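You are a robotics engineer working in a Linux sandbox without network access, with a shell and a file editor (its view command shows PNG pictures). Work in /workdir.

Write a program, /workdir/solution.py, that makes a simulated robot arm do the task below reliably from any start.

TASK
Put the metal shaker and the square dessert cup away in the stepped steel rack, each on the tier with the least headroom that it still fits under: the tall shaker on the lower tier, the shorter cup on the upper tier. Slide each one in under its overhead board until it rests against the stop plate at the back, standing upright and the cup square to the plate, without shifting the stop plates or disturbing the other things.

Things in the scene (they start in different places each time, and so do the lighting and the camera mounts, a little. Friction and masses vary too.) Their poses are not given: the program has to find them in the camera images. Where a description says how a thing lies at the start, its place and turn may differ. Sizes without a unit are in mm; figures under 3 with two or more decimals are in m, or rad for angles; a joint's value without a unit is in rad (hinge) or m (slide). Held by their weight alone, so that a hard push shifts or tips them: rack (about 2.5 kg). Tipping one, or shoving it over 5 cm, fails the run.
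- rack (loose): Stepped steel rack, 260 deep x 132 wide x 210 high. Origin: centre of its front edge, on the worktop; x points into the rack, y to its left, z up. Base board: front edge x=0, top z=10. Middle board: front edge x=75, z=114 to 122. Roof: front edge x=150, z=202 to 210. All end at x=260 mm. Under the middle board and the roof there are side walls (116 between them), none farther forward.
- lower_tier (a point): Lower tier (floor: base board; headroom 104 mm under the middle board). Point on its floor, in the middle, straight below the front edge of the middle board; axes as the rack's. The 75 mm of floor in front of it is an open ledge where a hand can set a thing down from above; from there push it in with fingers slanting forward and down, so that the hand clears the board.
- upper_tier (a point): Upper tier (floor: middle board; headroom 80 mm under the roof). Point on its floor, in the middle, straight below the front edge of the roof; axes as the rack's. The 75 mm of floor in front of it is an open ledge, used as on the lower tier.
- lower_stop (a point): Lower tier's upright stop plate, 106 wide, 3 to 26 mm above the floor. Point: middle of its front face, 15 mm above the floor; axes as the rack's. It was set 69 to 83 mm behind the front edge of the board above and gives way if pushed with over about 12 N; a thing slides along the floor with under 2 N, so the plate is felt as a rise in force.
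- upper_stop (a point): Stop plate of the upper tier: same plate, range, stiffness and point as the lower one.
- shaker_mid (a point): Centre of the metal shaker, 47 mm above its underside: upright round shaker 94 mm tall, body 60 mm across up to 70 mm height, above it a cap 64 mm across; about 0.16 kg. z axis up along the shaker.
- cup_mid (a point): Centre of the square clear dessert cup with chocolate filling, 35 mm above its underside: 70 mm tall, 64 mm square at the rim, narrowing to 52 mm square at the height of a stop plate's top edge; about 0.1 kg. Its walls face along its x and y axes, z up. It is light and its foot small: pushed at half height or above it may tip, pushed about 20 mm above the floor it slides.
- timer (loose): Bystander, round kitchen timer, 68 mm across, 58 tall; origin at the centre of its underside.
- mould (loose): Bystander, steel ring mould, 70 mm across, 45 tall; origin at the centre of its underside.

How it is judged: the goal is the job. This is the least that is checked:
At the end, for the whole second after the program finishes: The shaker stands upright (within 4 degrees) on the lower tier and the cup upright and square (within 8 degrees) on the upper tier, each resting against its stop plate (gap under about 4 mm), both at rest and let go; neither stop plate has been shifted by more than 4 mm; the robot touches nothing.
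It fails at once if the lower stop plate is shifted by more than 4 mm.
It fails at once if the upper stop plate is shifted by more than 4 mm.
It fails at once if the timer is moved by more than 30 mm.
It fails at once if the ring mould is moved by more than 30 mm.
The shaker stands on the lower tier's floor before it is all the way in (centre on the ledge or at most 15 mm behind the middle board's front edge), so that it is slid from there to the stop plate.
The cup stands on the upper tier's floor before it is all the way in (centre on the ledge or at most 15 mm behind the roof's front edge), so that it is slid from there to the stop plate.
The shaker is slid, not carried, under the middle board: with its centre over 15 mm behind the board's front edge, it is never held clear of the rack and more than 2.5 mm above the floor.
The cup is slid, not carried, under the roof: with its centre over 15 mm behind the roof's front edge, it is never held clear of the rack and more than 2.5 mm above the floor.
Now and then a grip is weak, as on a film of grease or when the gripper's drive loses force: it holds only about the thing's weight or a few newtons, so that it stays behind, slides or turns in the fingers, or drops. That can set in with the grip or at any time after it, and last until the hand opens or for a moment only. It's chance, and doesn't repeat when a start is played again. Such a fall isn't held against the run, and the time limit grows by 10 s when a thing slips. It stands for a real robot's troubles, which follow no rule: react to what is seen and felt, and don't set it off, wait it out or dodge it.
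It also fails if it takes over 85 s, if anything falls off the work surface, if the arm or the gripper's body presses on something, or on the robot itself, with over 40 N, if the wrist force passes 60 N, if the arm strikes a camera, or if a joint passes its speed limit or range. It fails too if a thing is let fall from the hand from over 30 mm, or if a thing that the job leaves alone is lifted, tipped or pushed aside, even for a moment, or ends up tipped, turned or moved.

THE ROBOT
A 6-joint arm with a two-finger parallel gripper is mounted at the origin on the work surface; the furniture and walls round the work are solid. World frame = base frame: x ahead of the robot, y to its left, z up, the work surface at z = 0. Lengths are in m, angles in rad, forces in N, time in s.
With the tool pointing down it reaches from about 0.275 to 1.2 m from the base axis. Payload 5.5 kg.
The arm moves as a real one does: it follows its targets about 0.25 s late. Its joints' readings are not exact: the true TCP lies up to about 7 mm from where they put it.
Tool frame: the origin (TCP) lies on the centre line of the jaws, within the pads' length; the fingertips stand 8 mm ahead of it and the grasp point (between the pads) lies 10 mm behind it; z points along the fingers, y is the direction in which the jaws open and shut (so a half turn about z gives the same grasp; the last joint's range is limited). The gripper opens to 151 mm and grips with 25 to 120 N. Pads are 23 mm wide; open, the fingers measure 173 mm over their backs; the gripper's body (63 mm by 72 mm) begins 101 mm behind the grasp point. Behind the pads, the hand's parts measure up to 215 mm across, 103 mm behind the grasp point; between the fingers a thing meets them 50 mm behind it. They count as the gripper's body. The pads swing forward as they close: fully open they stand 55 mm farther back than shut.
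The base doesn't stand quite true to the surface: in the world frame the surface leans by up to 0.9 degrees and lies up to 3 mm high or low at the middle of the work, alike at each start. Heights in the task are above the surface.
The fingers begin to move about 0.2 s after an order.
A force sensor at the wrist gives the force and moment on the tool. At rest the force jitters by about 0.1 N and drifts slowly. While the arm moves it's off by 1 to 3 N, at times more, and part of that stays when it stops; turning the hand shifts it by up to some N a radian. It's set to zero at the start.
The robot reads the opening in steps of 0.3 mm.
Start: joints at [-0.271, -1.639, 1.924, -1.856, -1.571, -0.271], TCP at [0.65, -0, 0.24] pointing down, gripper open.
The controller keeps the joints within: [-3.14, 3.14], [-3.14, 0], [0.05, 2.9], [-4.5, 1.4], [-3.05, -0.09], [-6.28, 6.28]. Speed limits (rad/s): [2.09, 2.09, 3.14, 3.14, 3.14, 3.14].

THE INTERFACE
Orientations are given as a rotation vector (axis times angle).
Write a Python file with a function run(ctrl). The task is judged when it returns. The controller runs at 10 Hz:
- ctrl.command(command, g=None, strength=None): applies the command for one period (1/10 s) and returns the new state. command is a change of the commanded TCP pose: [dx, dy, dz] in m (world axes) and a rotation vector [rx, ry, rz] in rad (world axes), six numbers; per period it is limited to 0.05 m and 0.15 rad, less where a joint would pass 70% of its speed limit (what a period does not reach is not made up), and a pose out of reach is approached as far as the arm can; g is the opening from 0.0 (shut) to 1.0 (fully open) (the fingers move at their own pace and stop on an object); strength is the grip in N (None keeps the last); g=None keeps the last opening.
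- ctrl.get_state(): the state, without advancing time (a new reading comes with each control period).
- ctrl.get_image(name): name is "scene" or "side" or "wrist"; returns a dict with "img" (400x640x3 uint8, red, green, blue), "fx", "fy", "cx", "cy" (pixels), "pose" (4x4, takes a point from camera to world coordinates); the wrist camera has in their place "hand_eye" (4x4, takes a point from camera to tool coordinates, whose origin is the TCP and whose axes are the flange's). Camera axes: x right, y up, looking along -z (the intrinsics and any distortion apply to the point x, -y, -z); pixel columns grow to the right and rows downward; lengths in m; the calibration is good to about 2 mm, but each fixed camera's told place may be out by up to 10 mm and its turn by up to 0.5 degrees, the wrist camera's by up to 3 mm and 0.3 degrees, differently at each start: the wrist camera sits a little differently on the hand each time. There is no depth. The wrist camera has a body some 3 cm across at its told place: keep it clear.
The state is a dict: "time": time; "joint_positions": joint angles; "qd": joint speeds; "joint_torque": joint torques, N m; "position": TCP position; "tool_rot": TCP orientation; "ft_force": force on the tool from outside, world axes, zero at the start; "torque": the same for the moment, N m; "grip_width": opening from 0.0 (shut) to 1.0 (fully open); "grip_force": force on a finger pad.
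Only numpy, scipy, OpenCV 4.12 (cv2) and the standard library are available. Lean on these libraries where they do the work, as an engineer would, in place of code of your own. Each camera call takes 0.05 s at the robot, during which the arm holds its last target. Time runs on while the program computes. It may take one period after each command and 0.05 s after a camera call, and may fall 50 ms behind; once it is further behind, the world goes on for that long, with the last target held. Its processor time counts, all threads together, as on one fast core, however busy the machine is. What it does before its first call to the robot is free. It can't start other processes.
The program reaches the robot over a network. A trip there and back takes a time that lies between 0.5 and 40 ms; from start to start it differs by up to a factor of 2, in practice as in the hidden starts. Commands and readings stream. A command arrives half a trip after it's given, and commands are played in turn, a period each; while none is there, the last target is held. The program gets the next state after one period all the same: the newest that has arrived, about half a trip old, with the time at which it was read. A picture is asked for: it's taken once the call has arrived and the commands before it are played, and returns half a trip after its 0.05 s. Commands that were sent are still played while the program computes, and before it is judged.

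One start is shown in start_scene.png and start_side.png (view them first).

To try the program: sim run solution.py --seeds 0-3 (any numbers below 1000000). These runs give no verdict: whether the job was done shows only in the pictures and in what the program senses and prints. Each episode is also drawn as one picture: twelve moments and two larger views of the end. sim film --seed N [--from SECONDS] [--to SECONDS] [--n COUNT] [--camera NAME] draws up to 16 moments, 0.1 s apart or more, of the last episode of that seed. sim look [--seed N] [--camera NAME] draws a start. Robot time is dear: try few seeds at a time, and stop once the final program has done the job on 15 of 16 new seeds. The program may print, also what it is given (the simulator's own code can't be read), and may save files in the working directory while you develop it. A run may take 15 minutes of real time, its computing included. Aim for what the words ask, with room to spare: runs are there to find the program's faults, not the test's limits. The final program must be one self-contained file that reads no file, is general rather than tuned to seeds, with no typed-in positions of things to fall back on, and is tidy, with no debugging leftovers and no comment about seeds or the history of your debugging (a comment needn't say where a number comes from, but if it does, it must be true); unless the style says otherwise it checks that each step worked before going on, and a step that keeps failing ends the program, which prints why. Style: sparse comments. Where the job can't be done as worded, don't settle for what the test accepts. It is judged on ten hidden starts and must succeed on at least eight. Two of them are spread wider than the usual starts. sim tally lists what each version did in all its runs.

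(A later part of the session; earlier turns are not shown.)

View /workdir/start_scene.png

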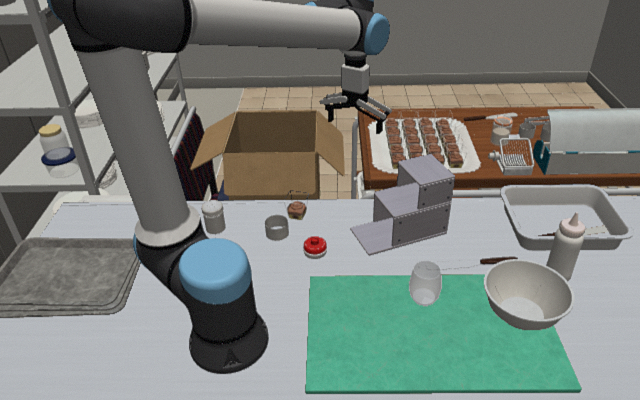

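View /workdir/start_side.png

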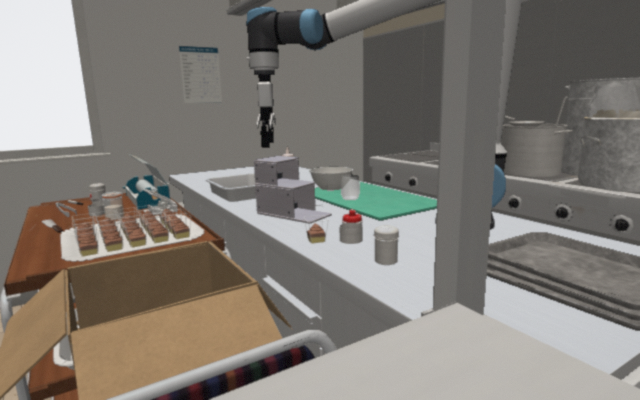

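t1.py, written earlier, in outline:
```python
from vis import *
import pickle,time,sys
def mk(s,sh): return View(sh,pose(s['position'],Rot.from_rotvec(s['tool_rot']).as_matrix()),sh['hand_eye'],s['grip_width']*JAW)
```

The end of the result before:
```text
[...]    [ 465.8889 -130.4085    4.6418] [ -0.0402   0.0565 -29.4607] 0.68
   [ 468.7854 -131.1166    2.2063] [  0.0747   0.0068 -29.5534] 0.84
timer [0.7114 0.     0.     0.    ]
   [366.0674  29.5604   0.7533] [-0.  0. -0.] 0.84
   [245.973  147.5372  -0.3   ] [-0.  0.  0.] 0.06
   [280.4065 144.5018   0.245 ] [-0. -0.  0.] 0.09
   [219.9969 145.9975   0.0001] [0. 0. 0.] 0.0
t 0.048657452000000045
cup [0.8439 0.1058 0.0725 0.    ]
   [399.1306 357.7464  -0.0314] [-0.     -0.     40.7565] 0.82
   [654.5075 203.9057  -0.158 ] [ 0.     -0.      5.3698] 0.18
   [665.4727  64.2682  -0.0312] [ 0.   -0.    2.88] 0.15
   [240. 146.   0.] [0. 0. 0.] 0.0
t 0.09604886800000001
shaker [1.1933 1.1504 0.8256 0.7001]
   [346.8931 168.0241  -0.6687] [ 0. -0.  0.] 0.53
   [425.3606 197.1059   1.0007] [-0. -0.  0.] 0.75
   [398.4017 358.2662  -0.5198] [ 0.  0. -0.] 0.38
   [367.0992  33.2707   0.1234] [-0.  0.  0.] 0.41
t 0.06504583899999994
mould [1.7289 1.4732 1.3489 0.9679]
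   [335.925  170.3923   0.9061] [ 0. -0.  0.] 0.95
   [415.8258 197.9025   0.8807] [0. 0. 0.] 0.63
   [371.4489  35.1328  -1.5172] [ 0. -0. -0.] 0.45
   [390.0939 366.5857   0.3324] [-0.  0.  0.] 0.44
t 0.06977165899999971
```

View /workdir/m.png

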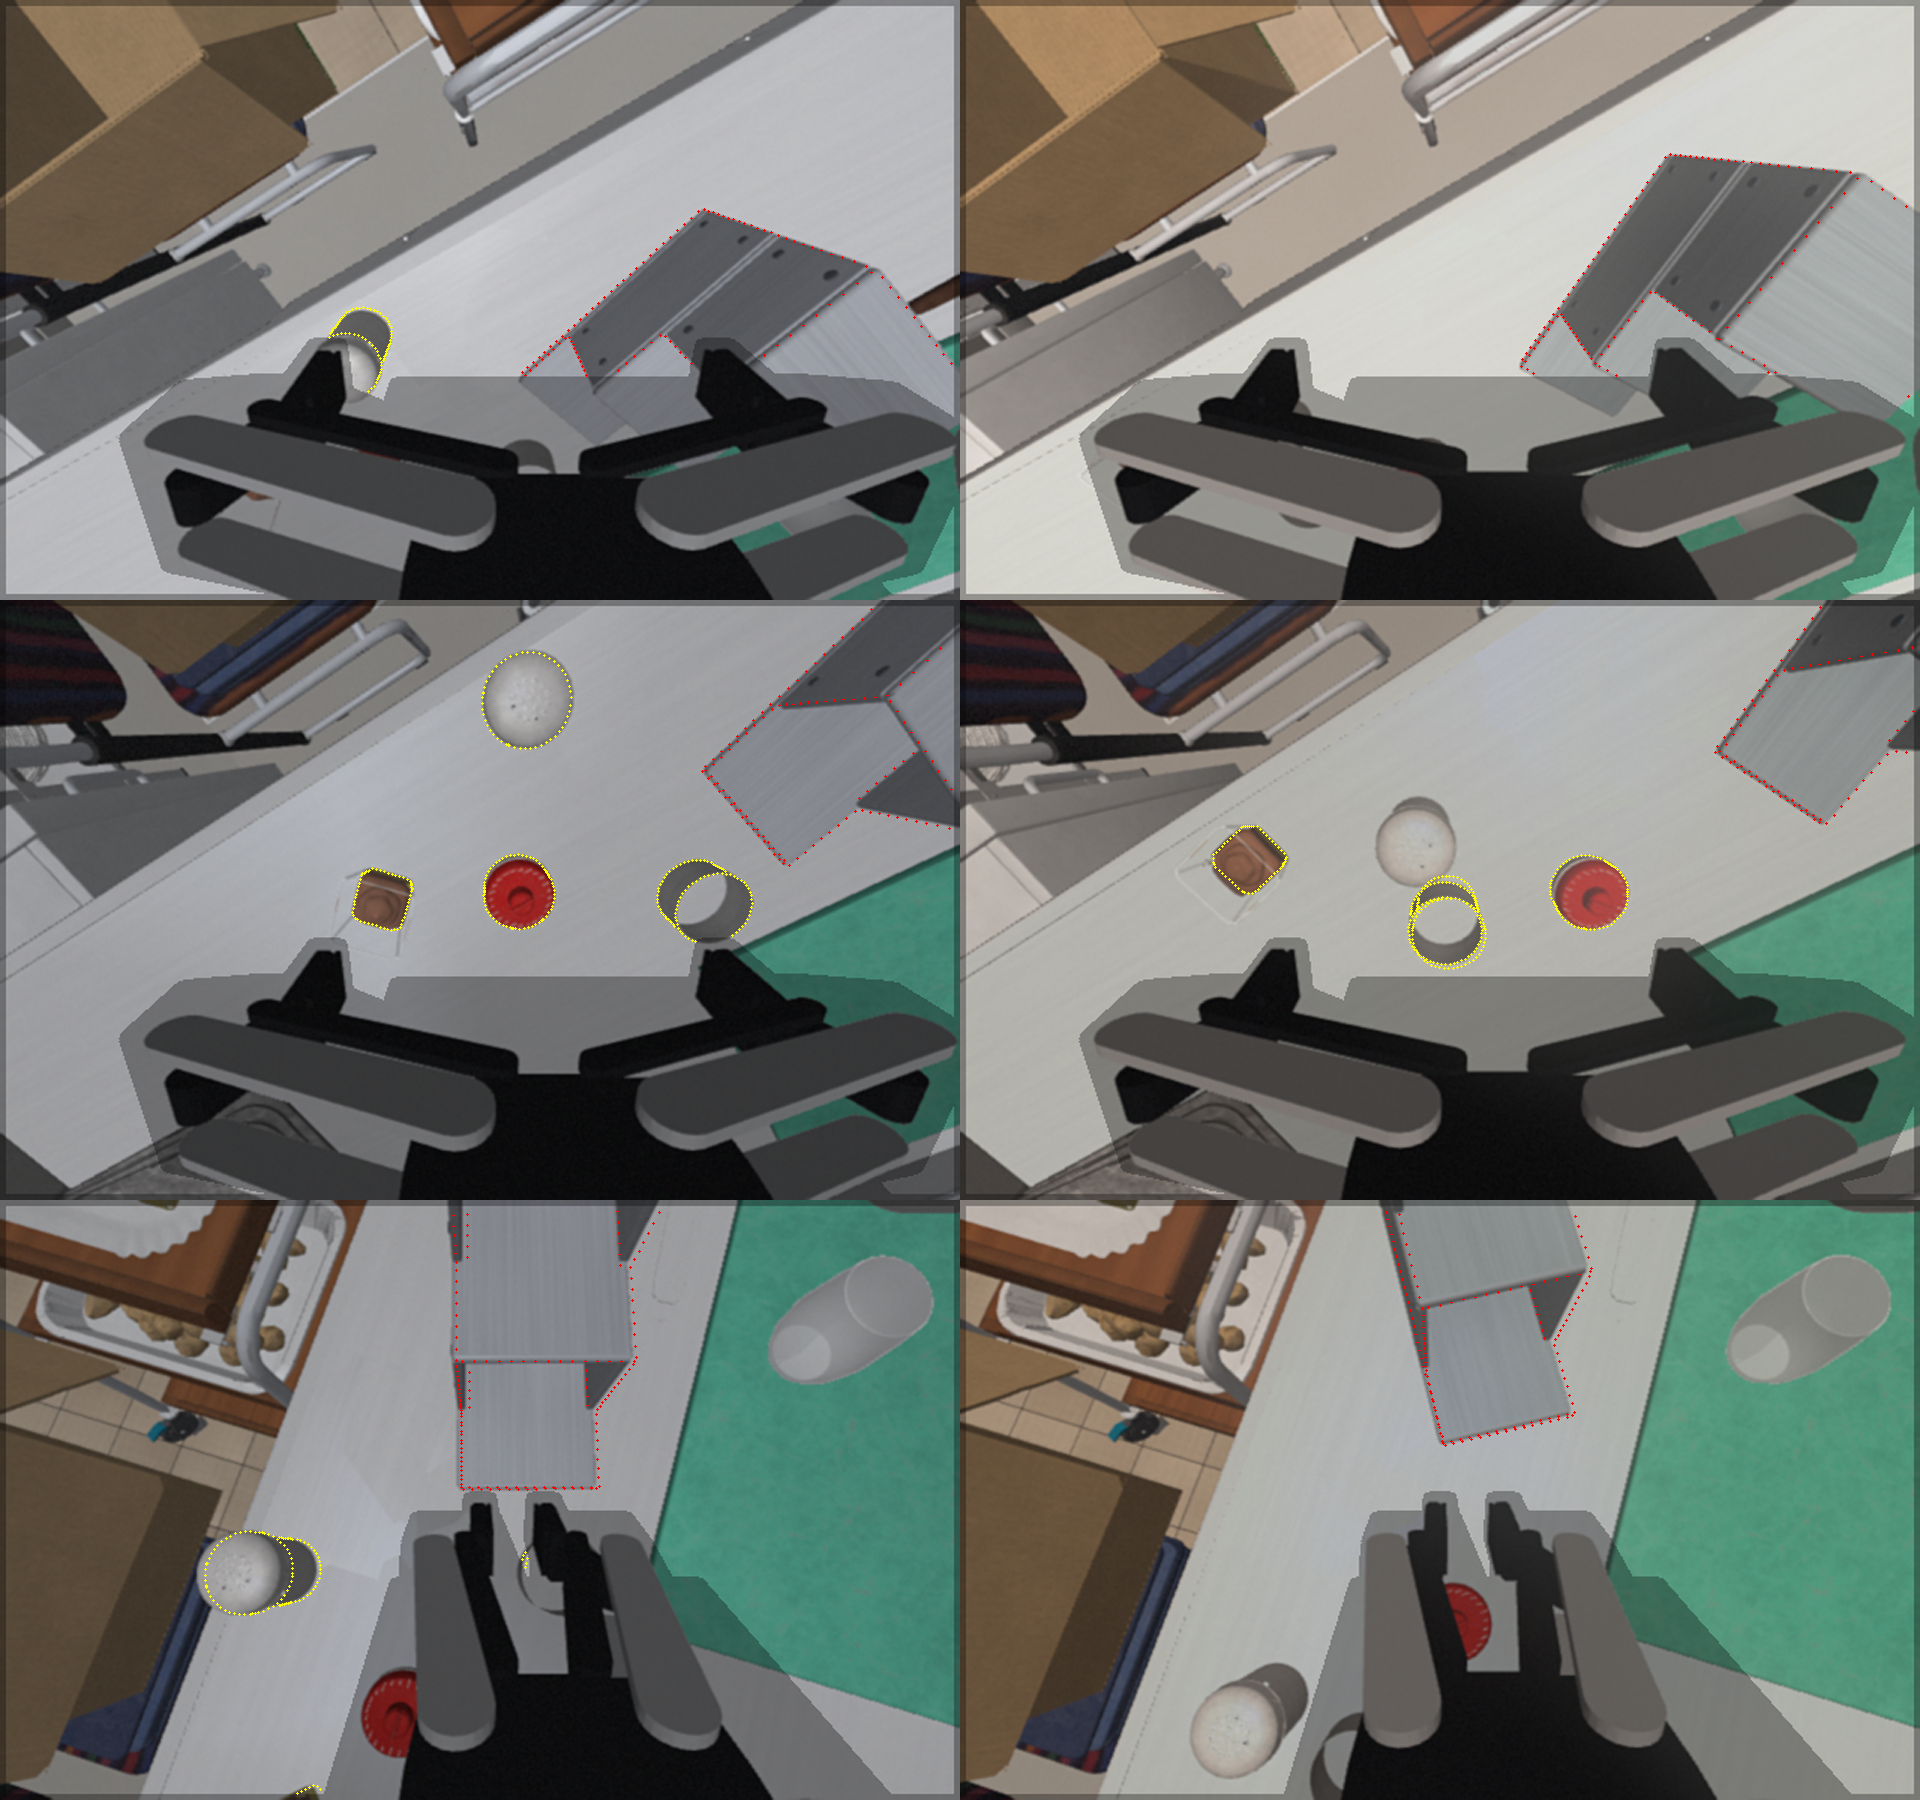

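```bash
cd /workdir; for s in $(seq 0 29); do p=$(sim look --seed $s --camera wrist | awk '{print $2}'); mv $p looks/wrist_$s.png; done; cat > t2.py <<'E'
from t1 import *
ims=[cv2.imread(f'looks/wrist_{i}.png') for i in range(30)]
cv2.imwrite('m.png',np.vstack([np.hstack([cv2.resize(i[130:330,150:630],None,fx=.8,fy=.8) for i in ims[5*r:5*r+5]]) for r in range(6)]))
from scipy.optimize import least_squares
for f in ['p1_16132','p1_9205']:
    log,vs=pickle.load(open(f'd/{f}.pkl','rb'))
    V=[mk(s,i['wrist']) for s,i in vs]
    rack,_=find_rack([V[0],V[2],V[3]])
    obs=[]
    for v in V:
        T,_=fit('rack',rack,[v],[.03,.03,.03,.03,.03,.03])
        p,t=outline('rack',T,v); n,o,s=find_edges('rack',v,p,t,2)
        obs.append((v,apply(np.linalg.inv(T),p),v.project(p)+n*o[:,None],n,s))
    def res(x,k):
        r=[];T=rack@pose(x[:3]*MM,Rot.from_rotvec(x[3:6]*DEG).as_matrix())
        for v,p,u,n,s in obs:
            c=v.cam@pose(x[6:9]*MM,Rot.from_rotvec(x[9:12]*DEG).as_matrix())
            q=apply(np.linalg.inv(c)@T,p); xy=q[:,:2]/-q[:,2:]
            uu=v.c+v.f*(1+k*x[12]/100)*xy*(1+k*x[13]/100*(xy**2).sum(1,keepdims=True))
            r.append(((uu-u)*n).sum(1)*s)
        return np.r_[np.concatenate(r),x[6:9]/3,x[9:12]/.3,x[12:]*.1]
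    for k in (0,1):
        r=least_squares(res,np.zeros(14),args=(k,),loss='soft_l1',f_scale=.5)
        print(r.x.round(2),np.median(abs(r.fun)),r.fun.std())
    T=rack@pose(r.x[:3]*MM,Rot.from_rotvec(r.x[3:6]*DEG).as_matrix()); print(T[:3,2:])
E
python3 t2.py
```

View /workdir/m.png

```text
[ 3.22  4.36  2.19 -0.42 -0.52  0.11 -8.06  0.76 -0.18  0.57 -0.88 -0.1
  0.    0.  ] 0.35043312471759935 0.8429185458891567
[ 3.11  4.37  2.08 -0.41 -0.51  0.11 -8.73  0.1   2.02  0.65 -0.98 -0.09
  0.72  0.17] 0.3617756754434641 0.8271137003283335
[[-0.0011  0.4413]
 [ 0.0119 -0.0783]
 [ 0.9999  0.0022]]
[ 5.42  2.14  3.09 -0.56 -0.63  0.42 -6.9  -0.15  1.26  0.6  -0.87  0.09
  0.    0.  ] 0.42650885195821553 0.7844884695841614
[ 5.52  1.85  2.9  -0.56 -0.64  0.41 -7.01 -0.15  1.91  0.61 -0.91  0.06
  0.09  0.23] 0.43547687004988656 0.7839358870796194
[[-0.0038  0.4709]
 [ 0.0142 -0.1349]
 [ 0.9999  0.0033]]
```

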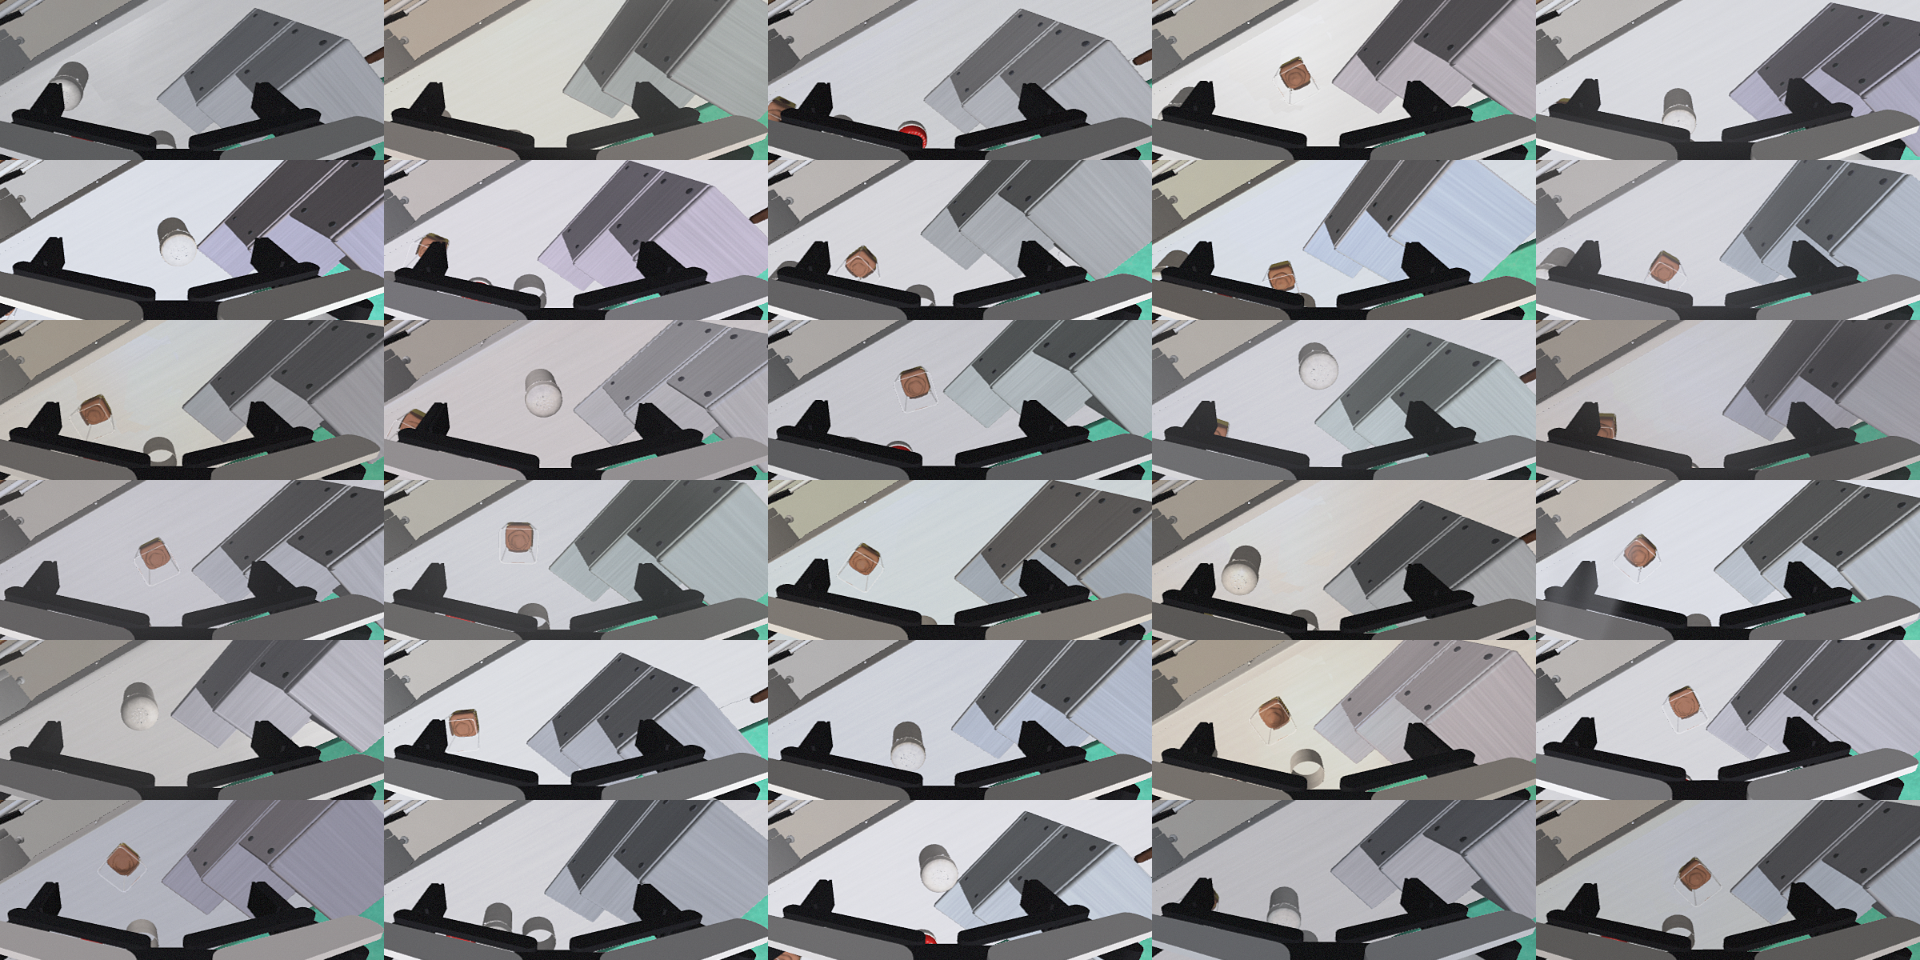

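```bash
cd /workdir; cat > t3.py <<'E'
from t1 import *
o=pickle.load(open('d/p0.pkl','rb')); sh=o['wrist']
def tips(v,w):
    out=[]
    g=v.rgb.mean(2)
    for s in (-1,1):
        u0,v0=v.project(np.array([11.5*MM,s*w/2,8*MM-pad_setback(w)])).astype(int)
        cols=np.arange(u0+s*2-16,u0+s*2+17); 
        patch=cv2.resize(g[v0-14:v0+14,u0-20:u0+20],None,fx=4,fy=4,interpolation=cv2.INTER_LINEAR)
        dark=np.percentile(patch,3); m=patch<(dark+np.percentile(patch[:24],20))/2
        rows=np.nonzero(m.sum(1)>24)[0]; top=rows[0]
        c=np.nonzero(m[top+16])[0]; inner=c[0]-.5 if s>0 else c[-1]+.5
        out.append((u0-20+(inner+.5)/4-.5, v0-14+top/4-.5))
    return np.array(out)
A=[]
for i in range(30):
    v=View(dict(sh,img=cv2.imread(f'looks/wrist_{i}.png')[:,:,::-1]),np.eye(4),sh['hand_eye'],JAW)
    A.append(tips(v,JAW).ravel())
A=np.array(A);print(A.round(1));print(A.mean(0),A.std(0),(A[:,2]-A[:,0]).std())
print(v.project(np.array([[11.5,-75.5,-47],[11.5,75.5,-47]])*MM))
v=View(o['w2'],np.eye(4),sh['hand_eye'],0); print(v.project(np.array([[11.5,0,8],[8,0,8],[11.5,0,0]])*MM)); print(np.nonzero((v.rgb.mean(2)[180:230,330:355]<90).sum(1)>8)[0][0]+180)
E
python3 t3.py
cat vis.py > p2.py; cat >> p2.py <<'E'
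import pickle
def tool(yaw,slant=0): return turn('z',yaw)@turn('y',-slant)@turn('x',np.pi)
def run(ctrl):
    np.set_printoptions(precision=4,suppress=True)
    s=ctrl.get_state(); P=s['position'].copy(); R=Rot.from_rotvec(s['tool_rot']); views=[]
    def go(p,r,g=None,w8=7):
        nonlocal P,R,s
        r=Rot.from_matrix(r)
        d=np.array(p)-P; w=(r*R.inv()).as_rotvec()
        n=int(max(np.linalg.norm(d)/.02,np.linalg.norm(w)/.07,4))+1
        t=np.linspace(0,1,n+1); u=t*t*(3-2*t)
        for k in np.diff(u):
            s=ctrl.command(np.r_[d*k,w*k],g=g); P=P+d*k
        R=r
        for i in range(w8): s=ctrl.command([0]*6)
    def look():
        views.append((s,{n:ctrl.get_image(n) for n in ['wrist','scene','side']})); sh=views[-1][1]['wrist']
        return View(sh,pose(s['position'],Rot.from_rotvec(s['tool_rot']).as_matrix()),sh['hand_eye'],s['grip_width']*JAW)
    V=[look()]
    go([.47,-.025,.385],tool(.48)); V.append(look())
    rack,sc=find_rack(V); print(rack,sc); y=yaw_of(rack)
    for sl in (0,25,50):
        th=sl*DEG
        low=8*np.cos(th)+11.5*np.sin(th)
        go(apply(rack,np.array([115 if sl<10 else 125,0,122+100])*MM),tool(y,th),g=.16)
        v=look(); T,sc=fit('rack',rack,[v],[.01,.01,.01,.01,.01,.02]); print('fit',T[:3,3],sc)
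        go(apply(T,np.array([115 if sl<10 else 125,0,122+low+9])*MM),tool(y,th))
        f0=s['ft_force'].copy()
        for i in range(45):
            s=ctrl.command([0,0,-.0004,0,0,0]); P[2]-=.0004
            f=s['ft_force']-f0
            if f[2]>.8: print('   ',sl,i,(apply(np.linalg.inv(T),s['position'])/MM).round(2),round((P[2]-s['position'][2])/MM,2),f,'expected',122+low)
            if f[2]>3: break
        for i in range(5):
            d=.002*(i==0); s=ctrl.command([0,0,d,0,0,0]); P[2]+=d; print('   back',(apply(np.linalg.inv(T),s['position'])/MM).round(2),s['ft_force']-f0)
        look()
        go(P+[0,0,.02]-.02*rack[:3,0],tool(y,th),w8=0)
    pickle.dump(([],views),open('d/p2.pkl','wb'))
E
sim run p2.py --seeds 3
```

```text
[[226.2 233.8 468.8 232.5]
 [222.8 232.2 464.  231.5]
 [227.5 232.8 467.5 233.5]
 [225.5 230.5 468.2 230.2]
 [227.2 228.  465.5 227.2]
 [227.5 225.8 468.5 227. ]
 [222.2 222.  470.2 231.2]
 [224.5 231.  466.8 230.2]
 [224.5 231.  466.2 232. ]
 [227.8 229.8 470.8 230.5]
 [223.8 231.8 463.  231.8]
 [228.5 232.8 468.2 233.5]
 [224.5 229.5 468.2 229.5]
 [228.2 230.5 471.  230.5]
 [227.  231.8 468.8 232.5]
 [220.8 230.5 464.8 231. ]
 [225.2 233.2 468.  234. ]
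 [224.5 228.  469.  229.5]
 [244.5 233.5 469.5 234. ]
 [223.8 230.5 465.  232. ]
 [225.5 230.5 468.2 230.2]
 [245.5 218.8 468.8 229. ]
 [227.5 231.  467.2 230.2]
 [225.8 232.2 470.  233.2]
 [222.5 226.  463.2 225.2]
 [223.  232.  464.  231.5]
 [225.  233.8 466.8 235. ]
 [229.8 229.  469.8 229. ]
 [224.5 226.8 465.  227. ]
 [226.  233.5 468.8 233. ]]
[226.7167 230.075  467.4583 230.925 ] [5.2973 3.4017 2.2156 2.2905] 4.825057570180439
[[226.4645 230.3303]
 [469.129  230.5721]]
[[341.1296 199.2609]
 [341.0021 203.3625]
 [341.9112 202.9306]]
202
seed 3: ran (23.76 s)
  peaks (forces smoothed over 0.04 s; joint_speed as a share of its limit): {'wrist_N': 12.56, 'joint_speed': 0.33}
  printed:
    [[ 0.8219  0.5697  0.0023  0.4823]
     [-0.5697  0.8219  0.0031 -0.132 ]
     [-0.0001 -0.0039  1.      0.0018]
     [ 0.      0.      0.      1.    ]] 0.8295780490326193
    fit [ 0.4828 -0.1298  0.0043] 0.9341709525325442
        0 24 [115.04  -0.02 130.09] -1.09 [-2.7942  1.118   5.9963] expected 130.0
       back [115.1   -0.05 130.01] [-5.9951  3.3209 11.8923]
       back [115.07  -0.01 130.15] [-1.6246  0.9106  2.3368]
       back [115.03   0.01 130.38] [-0.2036 -0.1981 -0.0335]
       back [115.04   0.01 130.66] [-0.2748 -0.0094 -0.0938]
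       back [115.03  -0.   130.85] [-0.1005  0.0095 -0.1836]
    fit [ 0.4846 -0.1317  0.0029] 0.8821612346338015
        25 22 [125.07   0.03 135.02] -1.11 [-0.7329  0.6794  1.4399] expected 134.11057230631124
        25 23 [125.16   0.03 134.78] -1.27 [-2.8491  1.8128  4.7951] expected 134.11057230631124
       back [125.25   0.03 134.61] [-6.6061  4.1134  9.6907]
       back [125.24   0.02 134.78] [-2.5879  1.6473  4.3915]
       back [125.13   0.01 135.06] [-0.7511  0.4547  1.1442]
       back [125.04   0.03 135.24] [-0.1989  0.2515  0.1342]
       back [125.     0.02 135.36] [-0.0308  0.265  -0.0898]
    fit [ 0.4845 -0.1326  0.0021] 0.9079757071820722
        50 21 [125.08   0.01 137.27] -1.12 [-0.6012  0.2263  1.6028] expected 135.95181197336058
        50 22 [125.16   0.01 137.07] -1.32 [-2.9454  1.5606  4.7528] expected 135.95181197336058
       back [125.26   0.02 136.96] [-6.1546  3.4235  8.5455]
       back [125.2    0.02 137.08] [-3.1015  1.5316  4.7164]
       back [125.09   0.02 137.26] [-1.2166  0.1264  1.1898]
       back [125.05   0.02 137.5 ] [-0.3752 -0.3349  0.278 ]
       back [125.02   0.   137.59] [-0.091  -0.4037  0.0958]
seed 3 drawn, picture: /workdir/pics/film_4_3.png
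1 run
```

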